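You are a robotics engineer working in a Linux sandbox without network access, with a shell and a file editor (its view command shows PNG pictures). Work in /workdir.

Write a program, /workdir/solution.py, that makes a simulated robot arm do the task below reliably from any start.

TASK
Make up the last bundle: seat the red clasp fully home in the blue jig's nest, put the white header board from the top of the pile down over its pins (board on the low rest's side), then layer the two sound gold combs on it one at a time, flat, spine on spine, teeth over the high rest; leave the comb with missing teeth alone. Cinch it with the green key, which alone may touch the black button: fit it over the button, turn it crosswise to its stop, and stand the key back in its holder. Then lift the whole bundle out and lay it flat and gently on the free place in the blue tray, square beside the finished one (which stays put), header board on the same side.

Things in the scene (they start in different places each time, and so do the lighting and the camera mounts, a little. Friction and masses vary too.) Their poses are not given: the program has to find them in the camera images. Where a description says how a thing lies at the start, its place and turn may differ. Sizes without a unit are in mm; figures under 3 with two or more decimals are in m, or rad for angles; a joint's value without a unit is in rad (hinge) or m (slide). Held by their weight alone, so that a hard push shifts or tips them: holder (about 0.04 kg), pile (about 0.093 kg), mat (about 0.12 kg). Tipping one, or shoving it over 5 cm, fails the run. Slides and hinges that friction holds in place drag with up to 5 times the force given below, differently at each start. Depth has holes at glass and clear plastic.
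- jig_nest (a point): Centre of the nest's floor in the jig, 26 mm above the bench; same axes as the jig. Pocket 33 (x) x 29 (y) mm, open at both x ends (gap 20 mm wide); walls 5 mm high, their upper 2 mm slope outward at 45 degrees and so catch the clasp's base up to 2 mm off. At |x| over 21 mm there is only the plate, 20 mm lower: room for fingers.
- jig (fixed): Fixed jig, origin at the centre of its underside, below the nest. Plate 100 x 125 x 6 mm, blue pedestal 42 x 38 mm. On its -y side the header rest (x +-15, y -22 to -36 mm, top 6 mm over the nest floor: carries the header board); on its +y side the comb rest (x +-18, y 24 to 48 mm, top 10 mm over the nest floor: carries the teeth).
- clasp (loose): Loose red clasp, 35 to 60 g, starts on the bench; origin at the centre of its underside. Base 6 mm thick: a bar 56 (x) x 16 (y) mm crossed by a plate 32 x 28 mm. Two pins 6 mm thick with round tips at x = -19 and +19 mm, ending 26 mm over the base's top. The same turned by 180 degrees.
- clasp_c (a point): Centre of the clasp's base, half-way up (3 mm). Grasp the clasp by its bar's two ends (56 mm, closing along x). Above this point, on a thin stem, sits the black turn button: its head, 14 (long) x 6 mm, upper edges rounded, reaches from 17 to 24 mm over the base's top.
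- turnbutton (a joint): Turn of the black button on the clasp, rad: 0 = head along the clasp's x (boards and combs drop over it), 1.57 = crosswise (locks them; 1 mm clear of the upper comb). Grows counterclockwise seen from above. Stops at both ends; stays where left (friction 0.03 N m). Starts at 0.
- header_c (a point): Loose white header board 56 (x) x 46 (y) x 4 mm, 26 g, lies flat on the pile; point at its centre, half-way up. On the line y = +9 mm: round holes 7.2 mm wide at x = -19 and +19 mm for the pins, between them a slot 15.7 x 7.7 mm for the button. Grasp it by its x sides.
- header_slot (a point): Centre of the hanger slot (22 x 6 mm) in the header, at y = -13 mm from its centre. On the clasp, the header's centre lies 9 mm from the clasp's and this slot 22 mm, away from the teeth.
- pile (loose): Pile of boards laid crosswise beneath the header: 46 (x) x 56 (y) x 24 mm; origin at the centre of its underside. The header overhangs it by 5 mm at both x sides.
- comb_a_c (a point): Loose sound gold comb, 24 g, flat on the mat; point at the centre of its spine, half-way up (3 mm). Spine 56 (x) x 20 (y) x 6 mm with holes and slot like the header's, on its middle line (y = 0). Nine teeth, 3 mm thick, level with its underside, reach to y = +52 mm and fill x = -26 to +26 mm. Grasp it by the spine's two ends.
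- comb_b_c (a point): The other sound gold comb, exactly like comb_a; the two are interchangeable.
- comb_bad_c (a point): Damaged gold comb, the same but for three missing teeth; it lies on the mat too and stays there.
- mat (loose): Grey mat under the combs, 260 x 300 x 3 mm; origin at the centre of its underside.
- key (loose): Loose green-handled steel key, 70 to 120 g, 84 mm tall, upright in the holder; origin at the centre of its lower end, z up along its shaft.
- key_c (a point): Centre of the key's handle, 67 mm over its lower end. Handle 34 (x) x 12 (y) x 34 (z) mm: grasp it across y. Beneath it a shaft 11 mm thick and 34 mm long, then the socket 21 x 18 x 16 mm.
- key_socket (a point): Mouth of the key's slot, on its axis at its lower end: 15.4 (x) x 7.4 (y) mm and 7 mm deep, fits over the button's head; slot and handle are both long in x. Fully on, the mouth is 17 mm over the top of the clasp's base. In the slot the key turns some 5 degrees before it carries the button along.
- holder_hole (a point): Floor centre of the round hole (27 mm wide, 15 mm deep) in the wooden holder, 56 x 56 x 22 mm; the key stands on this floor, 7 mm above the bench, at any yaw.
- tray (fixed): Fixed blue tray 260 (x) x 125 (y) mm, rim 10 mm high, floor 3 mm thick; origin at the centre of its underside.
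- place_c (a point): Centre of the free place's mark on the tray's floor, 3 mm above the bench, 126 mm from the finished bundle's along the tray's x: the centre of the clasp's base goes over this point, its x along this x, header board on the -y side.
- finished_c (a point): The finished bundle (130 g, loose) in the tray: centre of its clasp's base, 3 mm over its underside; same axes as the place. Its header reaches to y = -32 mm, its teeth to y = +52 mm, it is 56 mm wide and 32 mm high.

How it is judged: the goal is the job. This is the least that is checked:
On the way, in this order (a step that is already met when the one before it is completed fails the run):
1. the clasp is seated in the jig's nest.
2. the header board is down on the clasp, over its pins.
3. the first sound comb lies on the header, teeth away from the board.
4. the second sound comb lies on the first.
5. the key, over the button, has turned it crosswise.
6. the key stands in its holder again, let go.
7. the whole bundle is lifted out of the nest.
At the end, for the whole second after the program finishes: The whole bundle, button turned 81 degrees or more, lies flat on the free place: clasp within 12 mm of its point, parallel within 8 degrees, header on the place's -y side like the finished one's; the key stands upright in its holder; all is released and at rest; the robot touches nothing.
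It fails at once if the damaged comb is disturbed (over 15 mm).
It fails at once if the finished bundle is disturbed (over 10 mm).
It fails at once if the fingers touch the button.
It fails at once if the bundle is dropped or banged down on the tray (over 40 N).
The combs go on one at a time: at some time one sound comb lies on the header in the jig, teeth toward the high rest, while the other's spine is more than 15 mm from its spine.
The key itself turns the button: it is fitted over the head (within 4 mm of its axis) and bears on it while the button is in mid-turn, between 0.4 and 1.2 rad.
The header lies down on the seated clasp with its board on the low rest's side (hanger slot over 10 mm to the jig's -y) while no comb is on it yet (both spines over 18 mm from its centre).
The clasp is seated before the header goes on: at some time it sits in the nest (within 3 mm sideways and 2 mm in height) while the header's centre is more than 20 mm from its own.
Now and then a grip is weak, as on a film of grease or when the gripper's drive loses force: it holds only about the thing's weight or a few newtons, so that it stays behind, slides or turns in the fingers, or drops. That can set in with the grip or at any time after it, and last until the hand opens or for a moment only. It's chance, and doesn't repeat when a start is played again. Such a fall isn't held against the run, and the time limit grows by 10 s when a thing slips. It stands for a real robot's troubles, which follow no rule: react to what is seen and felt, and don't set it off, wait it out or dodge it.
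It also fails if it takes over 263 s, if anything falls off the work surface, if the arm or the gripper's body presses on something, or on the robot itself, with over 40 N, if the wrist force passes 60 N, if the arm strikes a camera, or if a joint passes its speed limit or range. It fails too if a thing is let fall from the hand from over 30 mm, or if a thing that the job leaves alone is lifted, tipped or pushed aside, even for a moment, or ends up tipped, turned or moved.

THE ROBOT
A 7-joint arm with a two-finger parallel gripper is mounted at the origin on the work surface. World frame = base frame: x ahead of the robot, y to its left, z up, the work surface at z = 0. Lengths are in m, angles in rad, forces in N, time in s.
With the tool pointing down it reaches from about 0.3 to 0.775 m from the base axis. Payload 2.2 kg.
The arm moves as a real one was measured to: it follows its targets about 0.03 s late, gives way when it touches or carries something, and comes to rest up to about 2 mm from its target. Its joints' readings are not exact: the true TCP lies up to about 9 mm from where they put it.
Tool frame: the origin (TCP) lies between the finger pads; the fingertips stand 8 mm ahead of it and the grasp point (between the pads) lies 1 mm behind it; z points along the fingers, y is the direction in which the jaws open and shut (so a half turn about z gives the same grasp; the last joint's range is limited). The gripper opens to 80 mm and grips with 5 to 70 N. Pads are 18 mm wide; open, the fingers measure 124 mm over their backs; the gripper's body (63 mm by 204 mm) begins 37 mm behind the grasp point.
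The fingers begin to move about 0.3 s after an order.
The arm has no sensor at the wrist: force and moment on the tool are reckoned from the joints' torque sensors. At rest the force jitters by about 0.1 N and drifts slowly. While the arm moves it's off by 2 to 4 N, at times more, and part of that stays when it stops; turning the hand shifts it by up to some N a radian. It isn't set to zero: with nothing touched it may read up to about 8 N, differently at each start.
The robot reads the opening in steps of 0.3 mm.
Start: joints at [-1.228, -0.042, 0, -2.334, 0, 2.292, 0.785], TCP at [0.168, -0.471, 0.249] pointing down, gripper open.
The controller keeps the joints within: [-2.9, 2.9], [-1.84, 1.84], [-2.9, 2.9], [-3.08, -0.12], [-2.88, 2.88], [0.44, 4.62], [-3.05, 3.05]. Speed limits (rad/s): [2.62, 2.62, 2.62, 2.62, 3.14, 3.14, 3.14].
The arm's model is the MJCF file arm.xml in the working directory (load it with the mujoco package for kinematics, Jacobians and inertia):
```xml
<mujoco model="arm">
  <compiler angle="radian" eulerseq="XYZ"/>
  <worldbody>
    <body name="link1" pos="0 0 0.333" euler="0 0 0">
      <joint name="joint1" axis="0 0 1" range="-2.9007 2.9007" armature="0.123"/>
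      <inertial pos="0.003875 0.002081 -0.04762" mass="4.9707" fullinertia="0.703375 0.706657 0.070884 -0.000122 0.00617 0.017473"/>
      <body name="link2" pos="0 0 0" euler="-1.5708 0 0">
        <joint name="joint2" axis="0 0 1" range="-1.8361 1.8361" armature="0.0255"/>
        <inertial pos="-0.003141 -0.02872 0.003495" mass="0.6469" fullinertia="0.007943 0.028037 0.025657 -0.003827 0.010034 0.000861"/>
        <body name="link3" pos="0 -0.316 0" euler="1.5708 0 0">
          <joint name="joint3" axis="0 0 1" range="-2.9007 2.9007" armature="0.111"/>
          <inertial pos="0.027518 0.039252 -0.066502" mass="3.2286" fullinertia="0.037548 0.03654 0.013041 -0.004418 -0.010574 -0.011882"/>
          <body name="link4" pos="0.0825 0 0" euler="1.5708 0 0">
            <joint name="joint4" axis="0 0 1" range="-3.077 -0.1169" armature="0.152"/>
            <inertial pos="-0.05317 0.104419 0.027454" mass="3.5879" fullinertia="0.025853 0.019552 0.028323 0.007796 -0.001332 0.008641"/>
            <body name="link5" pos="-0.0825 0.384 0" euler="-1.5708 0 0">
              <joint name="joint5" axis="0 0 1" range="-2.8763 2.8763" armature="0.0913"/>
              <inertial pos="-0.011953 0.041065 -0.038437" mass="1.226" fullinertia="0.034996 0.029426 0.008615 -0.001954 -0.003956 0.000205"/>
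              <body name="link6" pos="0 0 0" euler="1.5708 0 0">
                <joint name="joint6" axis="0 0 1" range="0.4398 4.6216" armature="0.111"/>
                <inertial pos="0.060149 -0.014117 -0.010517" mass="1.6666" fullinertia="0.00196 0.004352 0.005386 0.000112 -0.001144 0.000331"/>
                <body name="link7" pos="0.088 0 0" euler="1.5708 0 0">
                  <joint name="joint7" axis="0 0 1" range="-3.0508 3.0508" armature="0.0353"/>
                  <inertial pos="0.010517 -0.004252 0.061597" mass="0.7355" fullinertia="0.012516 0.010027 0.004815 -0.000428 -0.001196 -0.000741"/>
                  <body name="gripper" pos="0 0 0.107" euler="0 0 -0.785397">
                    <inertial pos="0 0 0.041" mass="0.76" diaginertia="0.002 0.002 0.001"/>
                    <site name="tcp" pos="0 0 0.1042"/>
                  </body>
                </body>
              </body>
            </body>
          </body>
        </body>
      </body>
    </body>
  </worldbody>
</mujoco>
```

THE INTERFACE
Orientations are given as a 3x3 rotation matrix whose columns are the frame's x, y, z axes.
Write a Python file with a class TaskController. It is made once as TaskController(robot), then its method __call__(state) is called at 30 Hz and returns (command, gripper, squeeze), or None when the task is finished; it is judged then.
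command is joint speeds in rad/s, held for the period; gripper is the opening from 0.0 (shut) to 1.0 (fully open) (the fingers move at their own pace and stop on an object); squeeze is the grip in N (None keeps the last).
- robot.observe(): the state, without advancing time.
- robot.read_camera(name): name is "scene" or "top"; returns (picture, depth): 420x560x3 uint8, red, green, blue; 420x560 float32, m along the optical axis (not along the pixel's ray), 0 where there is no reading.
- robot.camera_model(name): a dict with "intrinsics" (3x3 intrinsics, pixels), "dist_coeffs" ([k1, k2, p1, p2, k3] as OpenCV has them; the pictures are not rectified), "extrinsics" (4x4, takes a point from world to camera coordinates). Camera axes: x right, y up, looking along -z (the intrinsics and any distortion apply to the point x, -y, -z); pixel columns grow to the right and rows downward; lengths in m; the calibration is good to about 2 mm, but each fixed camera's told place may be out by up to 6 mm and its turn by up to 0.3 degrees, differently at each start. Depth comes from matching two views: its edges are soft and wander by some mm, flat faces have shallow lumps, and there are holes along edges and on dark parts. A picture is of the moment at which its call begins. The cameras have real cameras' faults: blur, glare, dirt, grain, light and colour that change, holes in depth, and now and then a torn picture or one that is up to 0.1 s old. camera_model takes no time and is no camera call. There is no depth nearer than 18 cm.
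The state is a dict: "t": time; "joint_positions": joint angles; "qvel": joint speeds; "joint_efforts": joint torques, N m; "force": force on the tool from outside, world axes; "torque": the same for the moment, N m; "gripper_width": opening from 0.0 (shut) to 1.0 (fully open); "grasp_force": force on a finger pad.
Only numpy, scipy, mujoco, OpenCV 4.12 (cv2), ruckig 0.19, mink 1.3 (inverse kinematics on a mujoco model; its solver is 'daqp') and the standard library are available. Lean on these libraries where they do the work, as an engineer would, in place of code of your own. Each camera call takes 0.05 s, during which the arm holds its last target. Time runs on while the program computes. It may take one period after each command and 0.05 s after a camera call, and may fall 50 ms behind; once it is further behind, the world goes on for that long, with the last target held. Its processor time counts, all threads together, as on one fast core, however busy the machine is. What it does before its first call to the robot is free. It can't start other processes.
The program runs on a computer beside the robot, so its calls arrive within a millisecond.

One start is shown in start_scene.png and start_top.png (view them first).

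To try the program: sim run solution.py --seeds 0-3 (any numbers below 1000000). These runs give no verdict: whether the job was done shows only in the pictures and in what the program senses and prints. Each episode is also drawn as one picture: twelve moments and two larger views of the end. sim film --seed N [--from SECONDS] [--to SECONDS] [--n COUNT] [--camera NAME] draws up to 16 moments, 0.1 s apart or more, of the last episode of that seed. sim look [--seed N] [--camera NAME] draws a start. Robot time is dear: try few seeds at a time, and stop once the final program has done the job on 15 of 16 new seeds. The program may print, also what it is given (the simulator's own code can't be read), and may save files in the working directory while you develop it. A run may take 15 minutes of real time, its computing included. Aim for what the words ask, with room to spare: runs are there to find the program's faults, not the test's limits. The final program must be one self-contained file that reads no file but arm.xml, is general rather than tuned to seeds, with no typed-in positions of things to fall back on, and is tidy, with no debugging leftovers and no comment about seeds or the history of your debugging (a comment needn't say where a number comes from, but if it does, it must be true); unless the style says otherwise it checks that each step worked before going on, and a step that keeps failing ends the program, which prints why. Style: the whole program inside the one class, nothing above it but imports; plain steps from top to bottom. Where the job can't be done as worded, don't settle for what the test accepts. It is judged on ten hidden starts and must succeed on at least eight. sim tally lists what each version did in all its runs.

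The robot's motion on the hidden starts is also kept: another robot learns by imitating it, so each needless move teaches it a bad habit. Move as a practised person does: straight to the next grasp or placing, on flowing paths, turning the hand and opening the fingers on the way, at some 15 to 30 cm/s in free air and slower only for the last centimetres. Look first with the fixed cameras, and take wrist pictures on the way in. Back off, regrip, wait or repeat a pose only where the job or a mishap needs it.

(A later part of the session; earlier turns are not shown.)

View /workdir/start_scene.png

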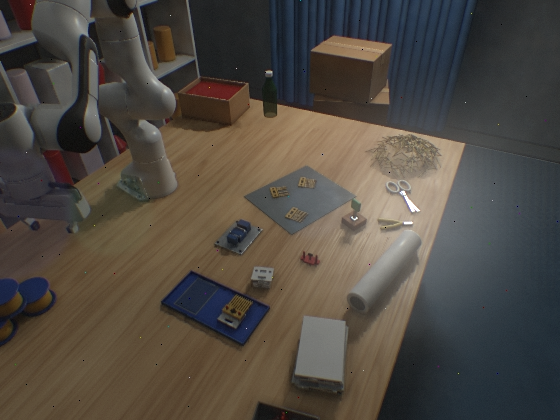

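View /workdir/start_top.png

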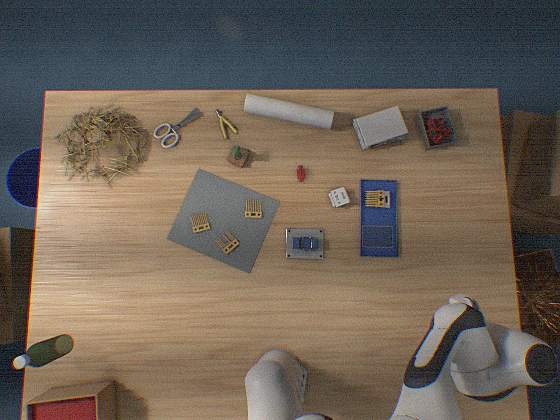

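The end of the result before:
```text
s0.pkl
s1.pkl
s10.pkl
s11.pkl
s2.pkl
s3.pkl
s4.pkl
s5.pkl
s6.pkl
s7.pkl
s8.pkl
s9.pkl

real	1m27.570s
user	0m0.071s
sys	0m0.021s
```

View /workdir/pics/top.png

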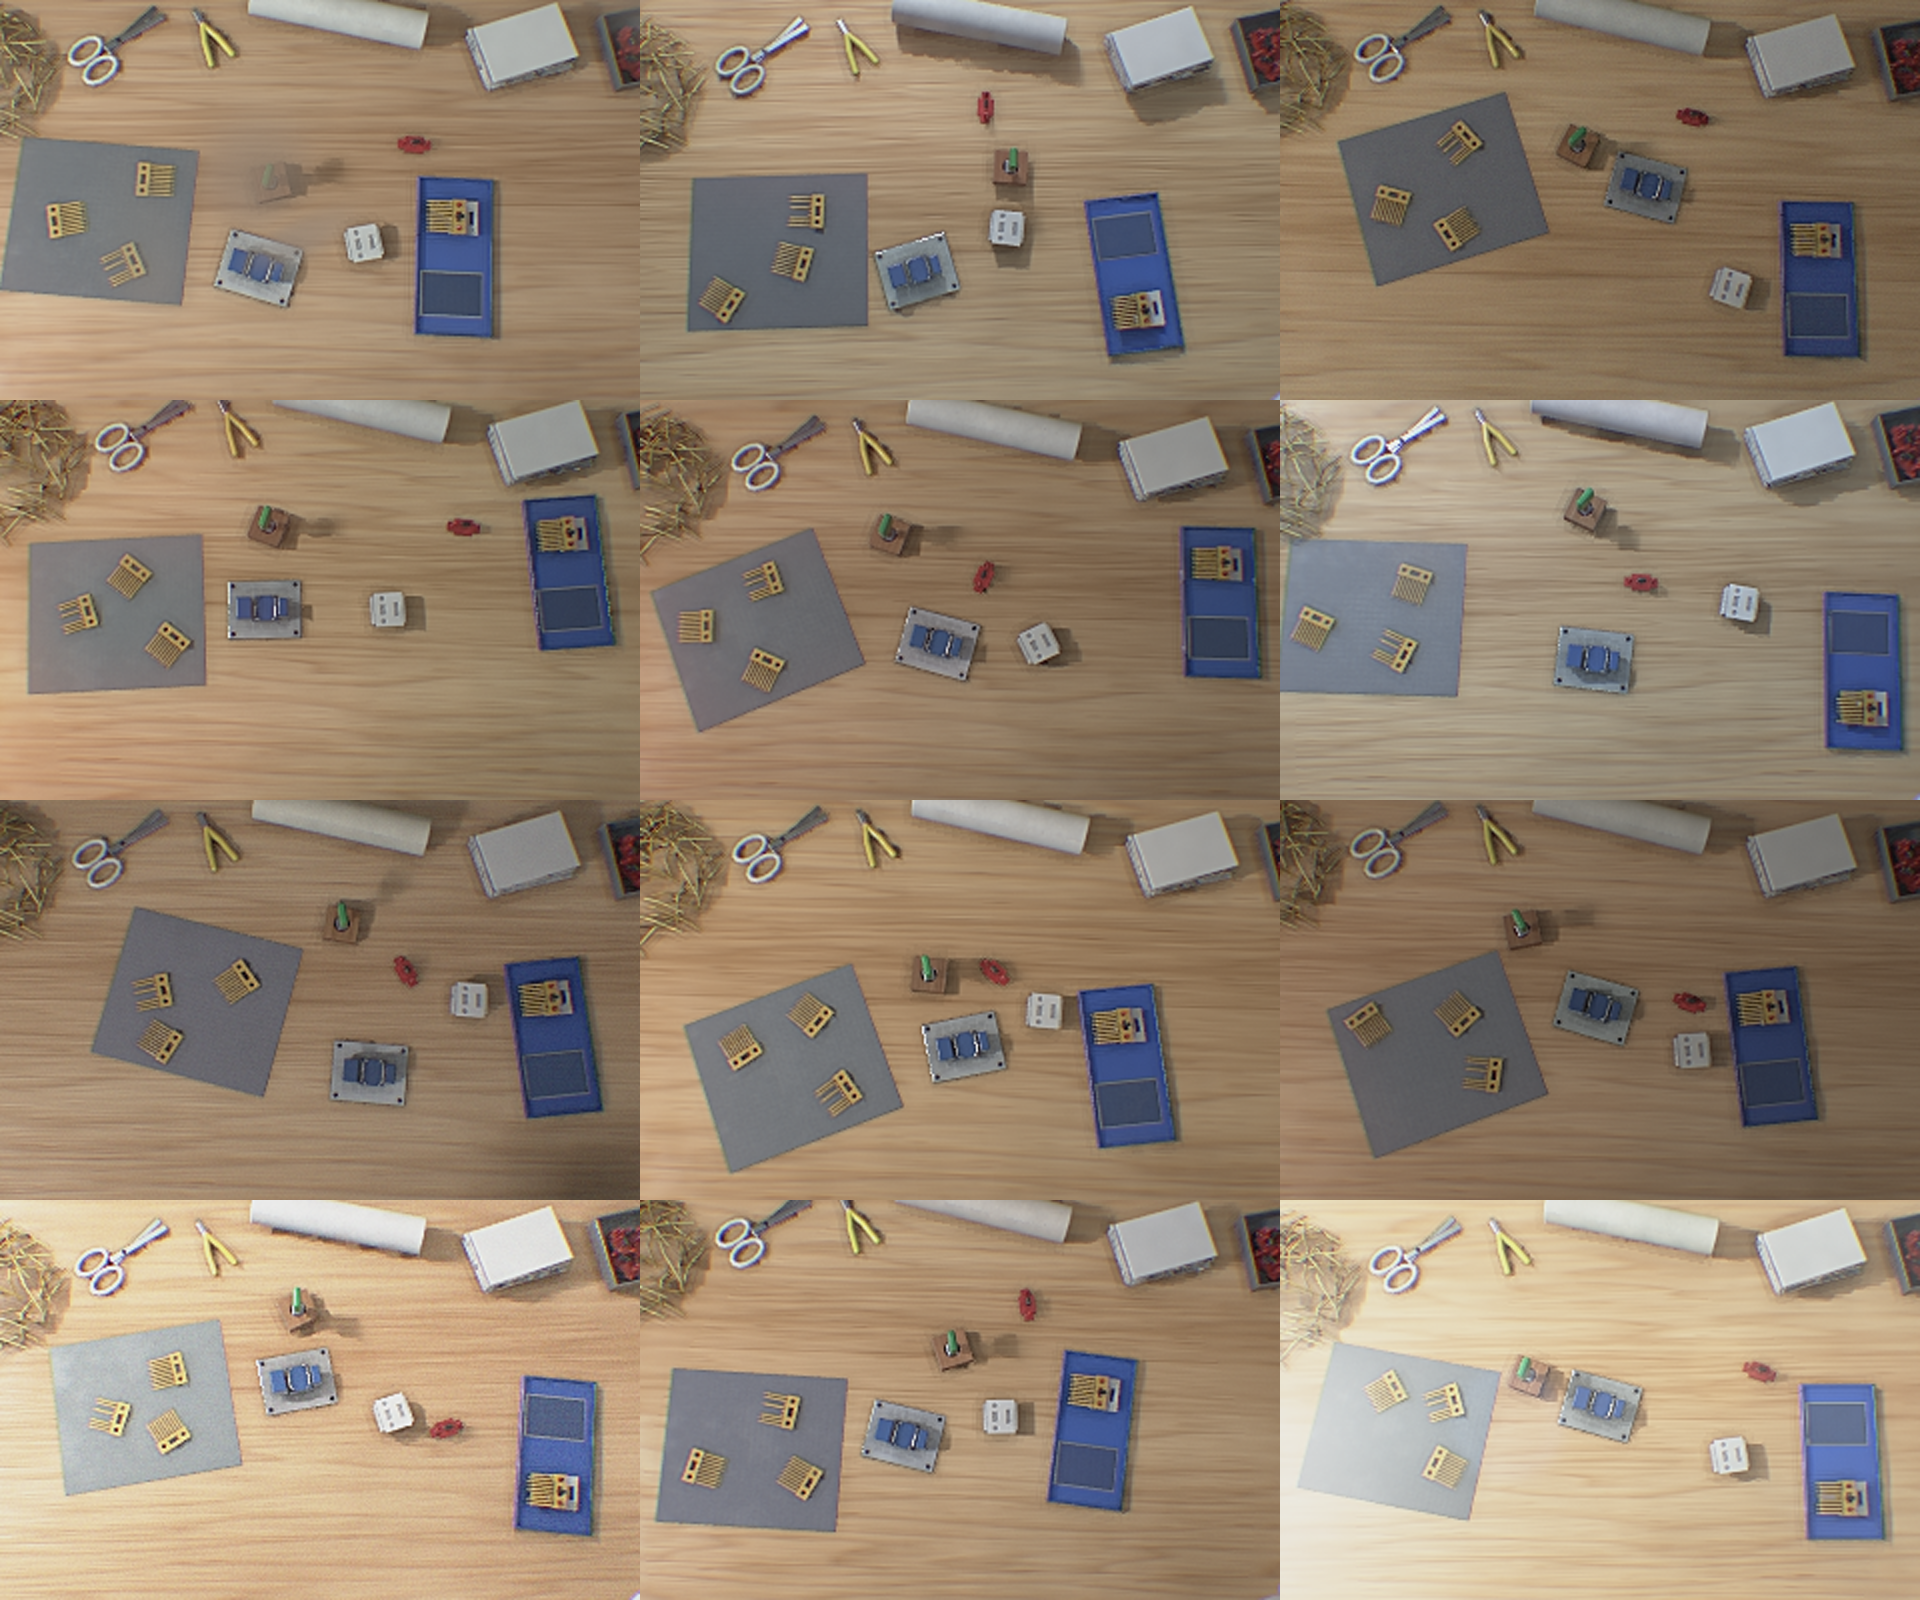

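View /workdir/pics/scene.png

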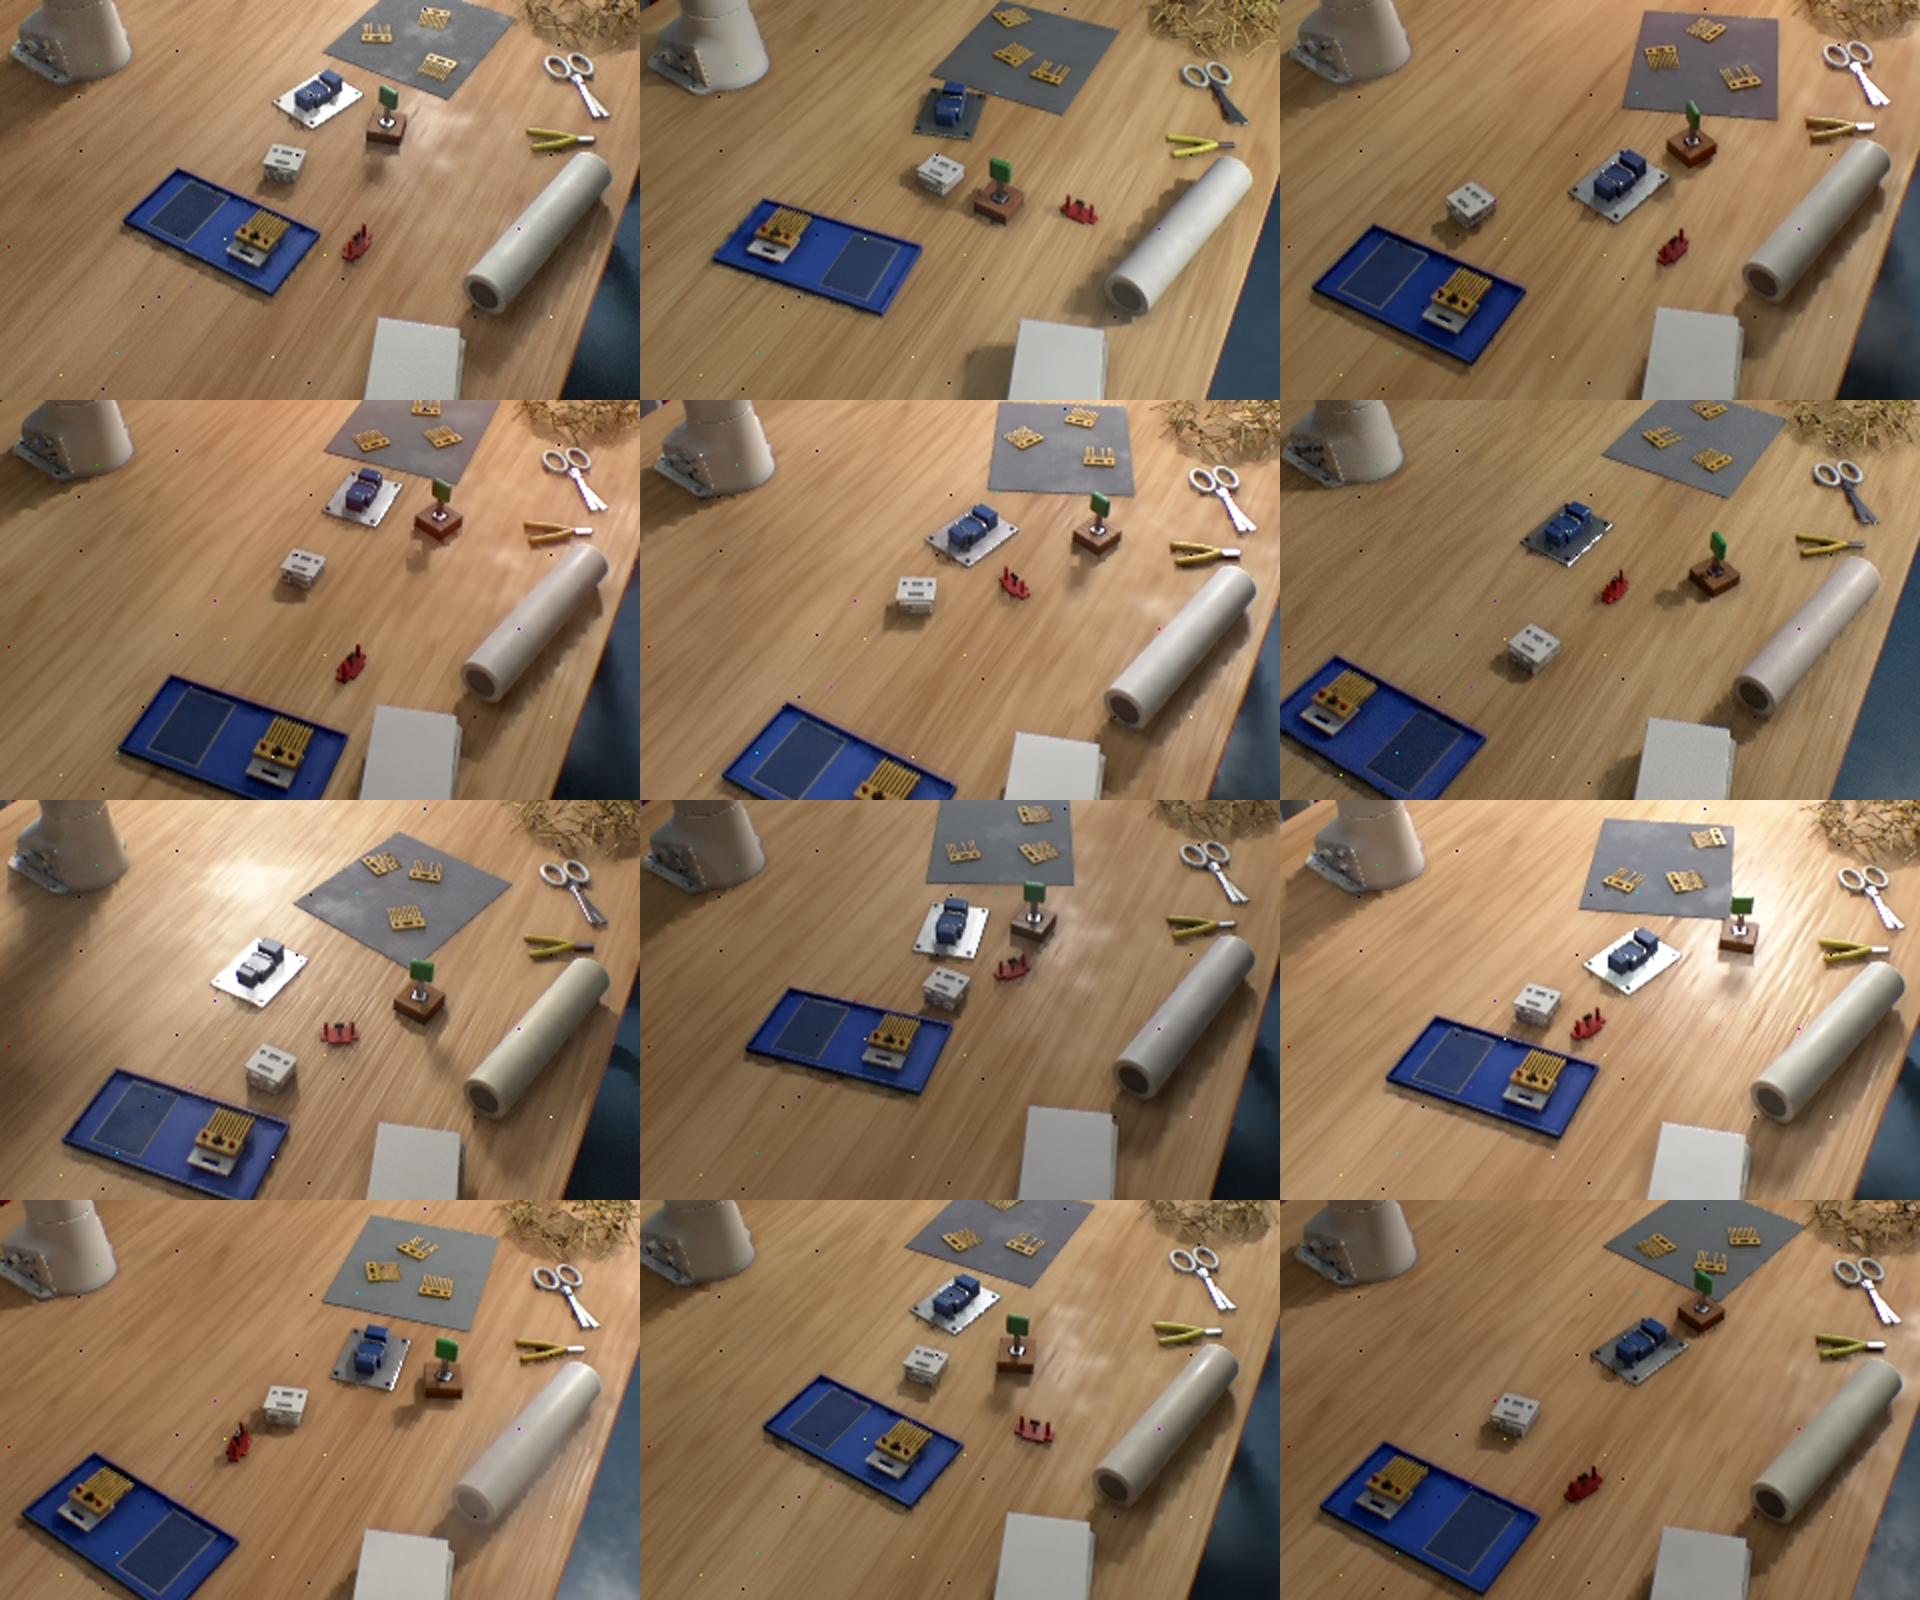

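```bash
cd /workdir; cat > dev/arm1.py <<'E'
import numpy as np, pickle, mujoco
from scipy.spatial.transform import Rotation as Ro
class TaskController:
    def __init__(s, robot):
        s.r=robot; s.m=mujoco.MjModel.from_xml_path('arm.xml'); s.d=mujoco.MjData(s.m); s.g=None; s.log=[]; s.pics=[]; s.w=1.; s.tag=''
    def fk(s,q):
        s.d.qpos[:]=q; mujoco.mj_kinematics(s.m,s.d); mujoco.mj_comPos(s.m,s.d); J=np.zeros((6,7)); mujoco.mj_jacSite(s.m,s.d,J[:3],J[3:],0)
        return s.d.site_xpos[0].copy(), s.d.site_xmat[0].reshape(3,3).copy(),J
    def ik(s,x):
        q=s.q.copy(); R=Ro.from_euler('z',x[3]).as_matrix()@np.diag([1,-1,-1.]); k=[0,1,3,4,5,6]
        for i in range(4):
            p,Rq,J=s.fk(q); q[k]+=np.linalg.solve(J[:,k],np.r_[x[:3]-p,Ro.from_matrix(R@Rq.T).as_rotvec()])
        return q
    def move(s,x,T):
        a=s.x.copy(); n=int(T*30)
        for i in range(1,n+1):
            u=i/n; s.x=a+(np.array(x)-a)*(10*u**3-15*u**4+6*u**5); yield
    def wait(s,T):
        for i in range(int(T*30)): yield
    def pic(s):
        s.pics.append(dict(st=s.r.observe(),**{c:[s.r.read_camera(c) for i in range(5)] for c in ('top','scene')}))
    def run(s):
        s.pic()
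        s.tag='move'; yield from s.move([.42,-.03,.07,-1.57],2.5); s.tag='rest'; yield from s.wait(1); s.pic()
        s.w=.7; s.tag='grip'; yield from s.wait(1); s.pic()
        for y in (-1.,-.5,0,.55,1.1):
            s.tag='turn'; yield from s.move([.42,-.03,.07,y],.8); s.tag='rest'; yield from s.wait(.5); s.pic()
        s.tag='turn'; yield from s.move([.42,-.03,.07,-1.57],2)
        s.tag='down'; yield from s.move([.42,-.03,.03,-1.57],.8); yield from s.wait(.3)
        s.tag='touch'; f0=s.st['force'][2]
        while s.st['force'][2]-f0<15 and s.x[2]>-.02:
            s.x[2]-=.01/30; yield
        s.tag='rest'; yield from s.wait(.7); s.pic()
        s.tag='slide'; yield from s.move(s.x+[.006,0,0,0],1);yield from s.move(s.x+[0,.006,0,0],1)
        s.tag='up'; yield from s.move(s.x+[0,0,.03,0],1.5)
        for dx in ([1,0,0],[1,0,0],[-1,0,0],[-1,0,0],[0,1,0],[0,1,0],[0,-1,0],[0,-1,0]):
            s.tag='step'; yield from s.move(s.x+np.r_[dx,0]*.001,.2); yield from s.wait(.4)
        s.w=0; s.tag='close'; yield from s.wait(1.5); s.pic()
        pickle.dump(dict(log=s.log,pics=s.pics,**{c+'_m':s.r.camera_model(c) for c in ('top','scene')}),open('/workdir/data/arm1.pkl','wb'))
    def __call__(s, st):
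        s.st=st
        if s.g is None:
            s.q=st['joint_positions'].copy(); p,R,_=s.fk(s.q); s.x=np.r_[p,np.arctan2(R[1,0],R[0,0])]; s.g=s.run()
        p,R,_=s.fk(st['joint_positions']); s.log.append((s.tag,st,s.x.copy(),p,R,s.q.copy()))
        try: next(s.g)
        except StopIteration: return None
        q=s.ik(s.x); v=(q-s.q)*30; s.q=q
        return v,s.w,30
E
sim run dev/arm1.py --seeds 3; cat > dev/v3.py <<'E'
import pickle,numpy as np,cv2
np.set_printoptions(precision=2,suppress=True,linewidth=200,floatmode='fixed',sign=' ')
d=pickle.load(open('data/arm1.pkl','rb'))
for i,(tag,st,x,p,R,q) in enumerate(d['log']):
    if i%(4 if tag in('touch','close') else 9)==0: print(tag,'%.2f'%st['t'],x[:3]*1e3,(p-x[:3])*1e3,st['force'],st['torque'],(st['joint_positions']-q)*1e3,'%.1f'%(st['gripper_width']*80))
for c,(x0,x1,y0,y1) in (('top',(235,335,200,300)),('scene',(185,285,165,265))):
    L=[cv2.resize(np.mean([f[0] for f in p[c]],0)[y0:y1,x0:x1,::-1].astype('u1'),None,fx=6,fy=6,interpolation=cv2.INTER_CUBIC) for p in d['pics'][1:]]
    cv2.imwrite('pics/%s.png'%c,np.vstack([np.hstack(L[i:i+3]) for i in range(0,9,3)]))
E
python dev/v3.py; ls pics
```

View /workdir/pics/top.png

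View /workdir/pics/scene.png

```text
seed 3: stopped at 32.67 s: the program stopped with an error, or used up its computing time (32.67 s)
  peaks (forces smoothed over 0.04 s; joint_speed as a share of its limit): {'wrist_N': 25.07, 'joint_speed': 0.79}
  printed:
    Traceback (most recent call last):
      File "/workdir/dev/arm1.py", line 45, in __call__
        try: next(s.g)
             ~~~~^^^^^
      File "/workdir/dev/arm1.py", line 39, in run
        pickle.dump(dict(log=s.log,pics=s.pics,**{c+'_m':s.r.camera_model(c) for c in ('top','scene')}),open('/workdir/data/arm1.pkl','wb'))
        ~~~~~~~~~~~^^^^^^^^^^^^^^^^^^^^^^^^^^^^^^^^^^^^^^^^^^^^^^^^^^^^^^^^^^^^^^^^^^^^^^^^^^^^^^^^^^^^^^^^^^^^^^^^^^^^^^^^^^^^^^^^^^^^^^^^^
    OSError: [Errno 27] File too large
seed 3 drawn, picture: /workdir/pics/film_13_3.png
1 run
film_13_3.png
scene.png
top.png
Traceback (most recent call last):
  File "/workdir/dev/v3.py", line 3, in <module>
    d=pickle.load(open('data/arm1.pkl','rb'))
_pickle.UnpicklingError: pickle data was truncated
```

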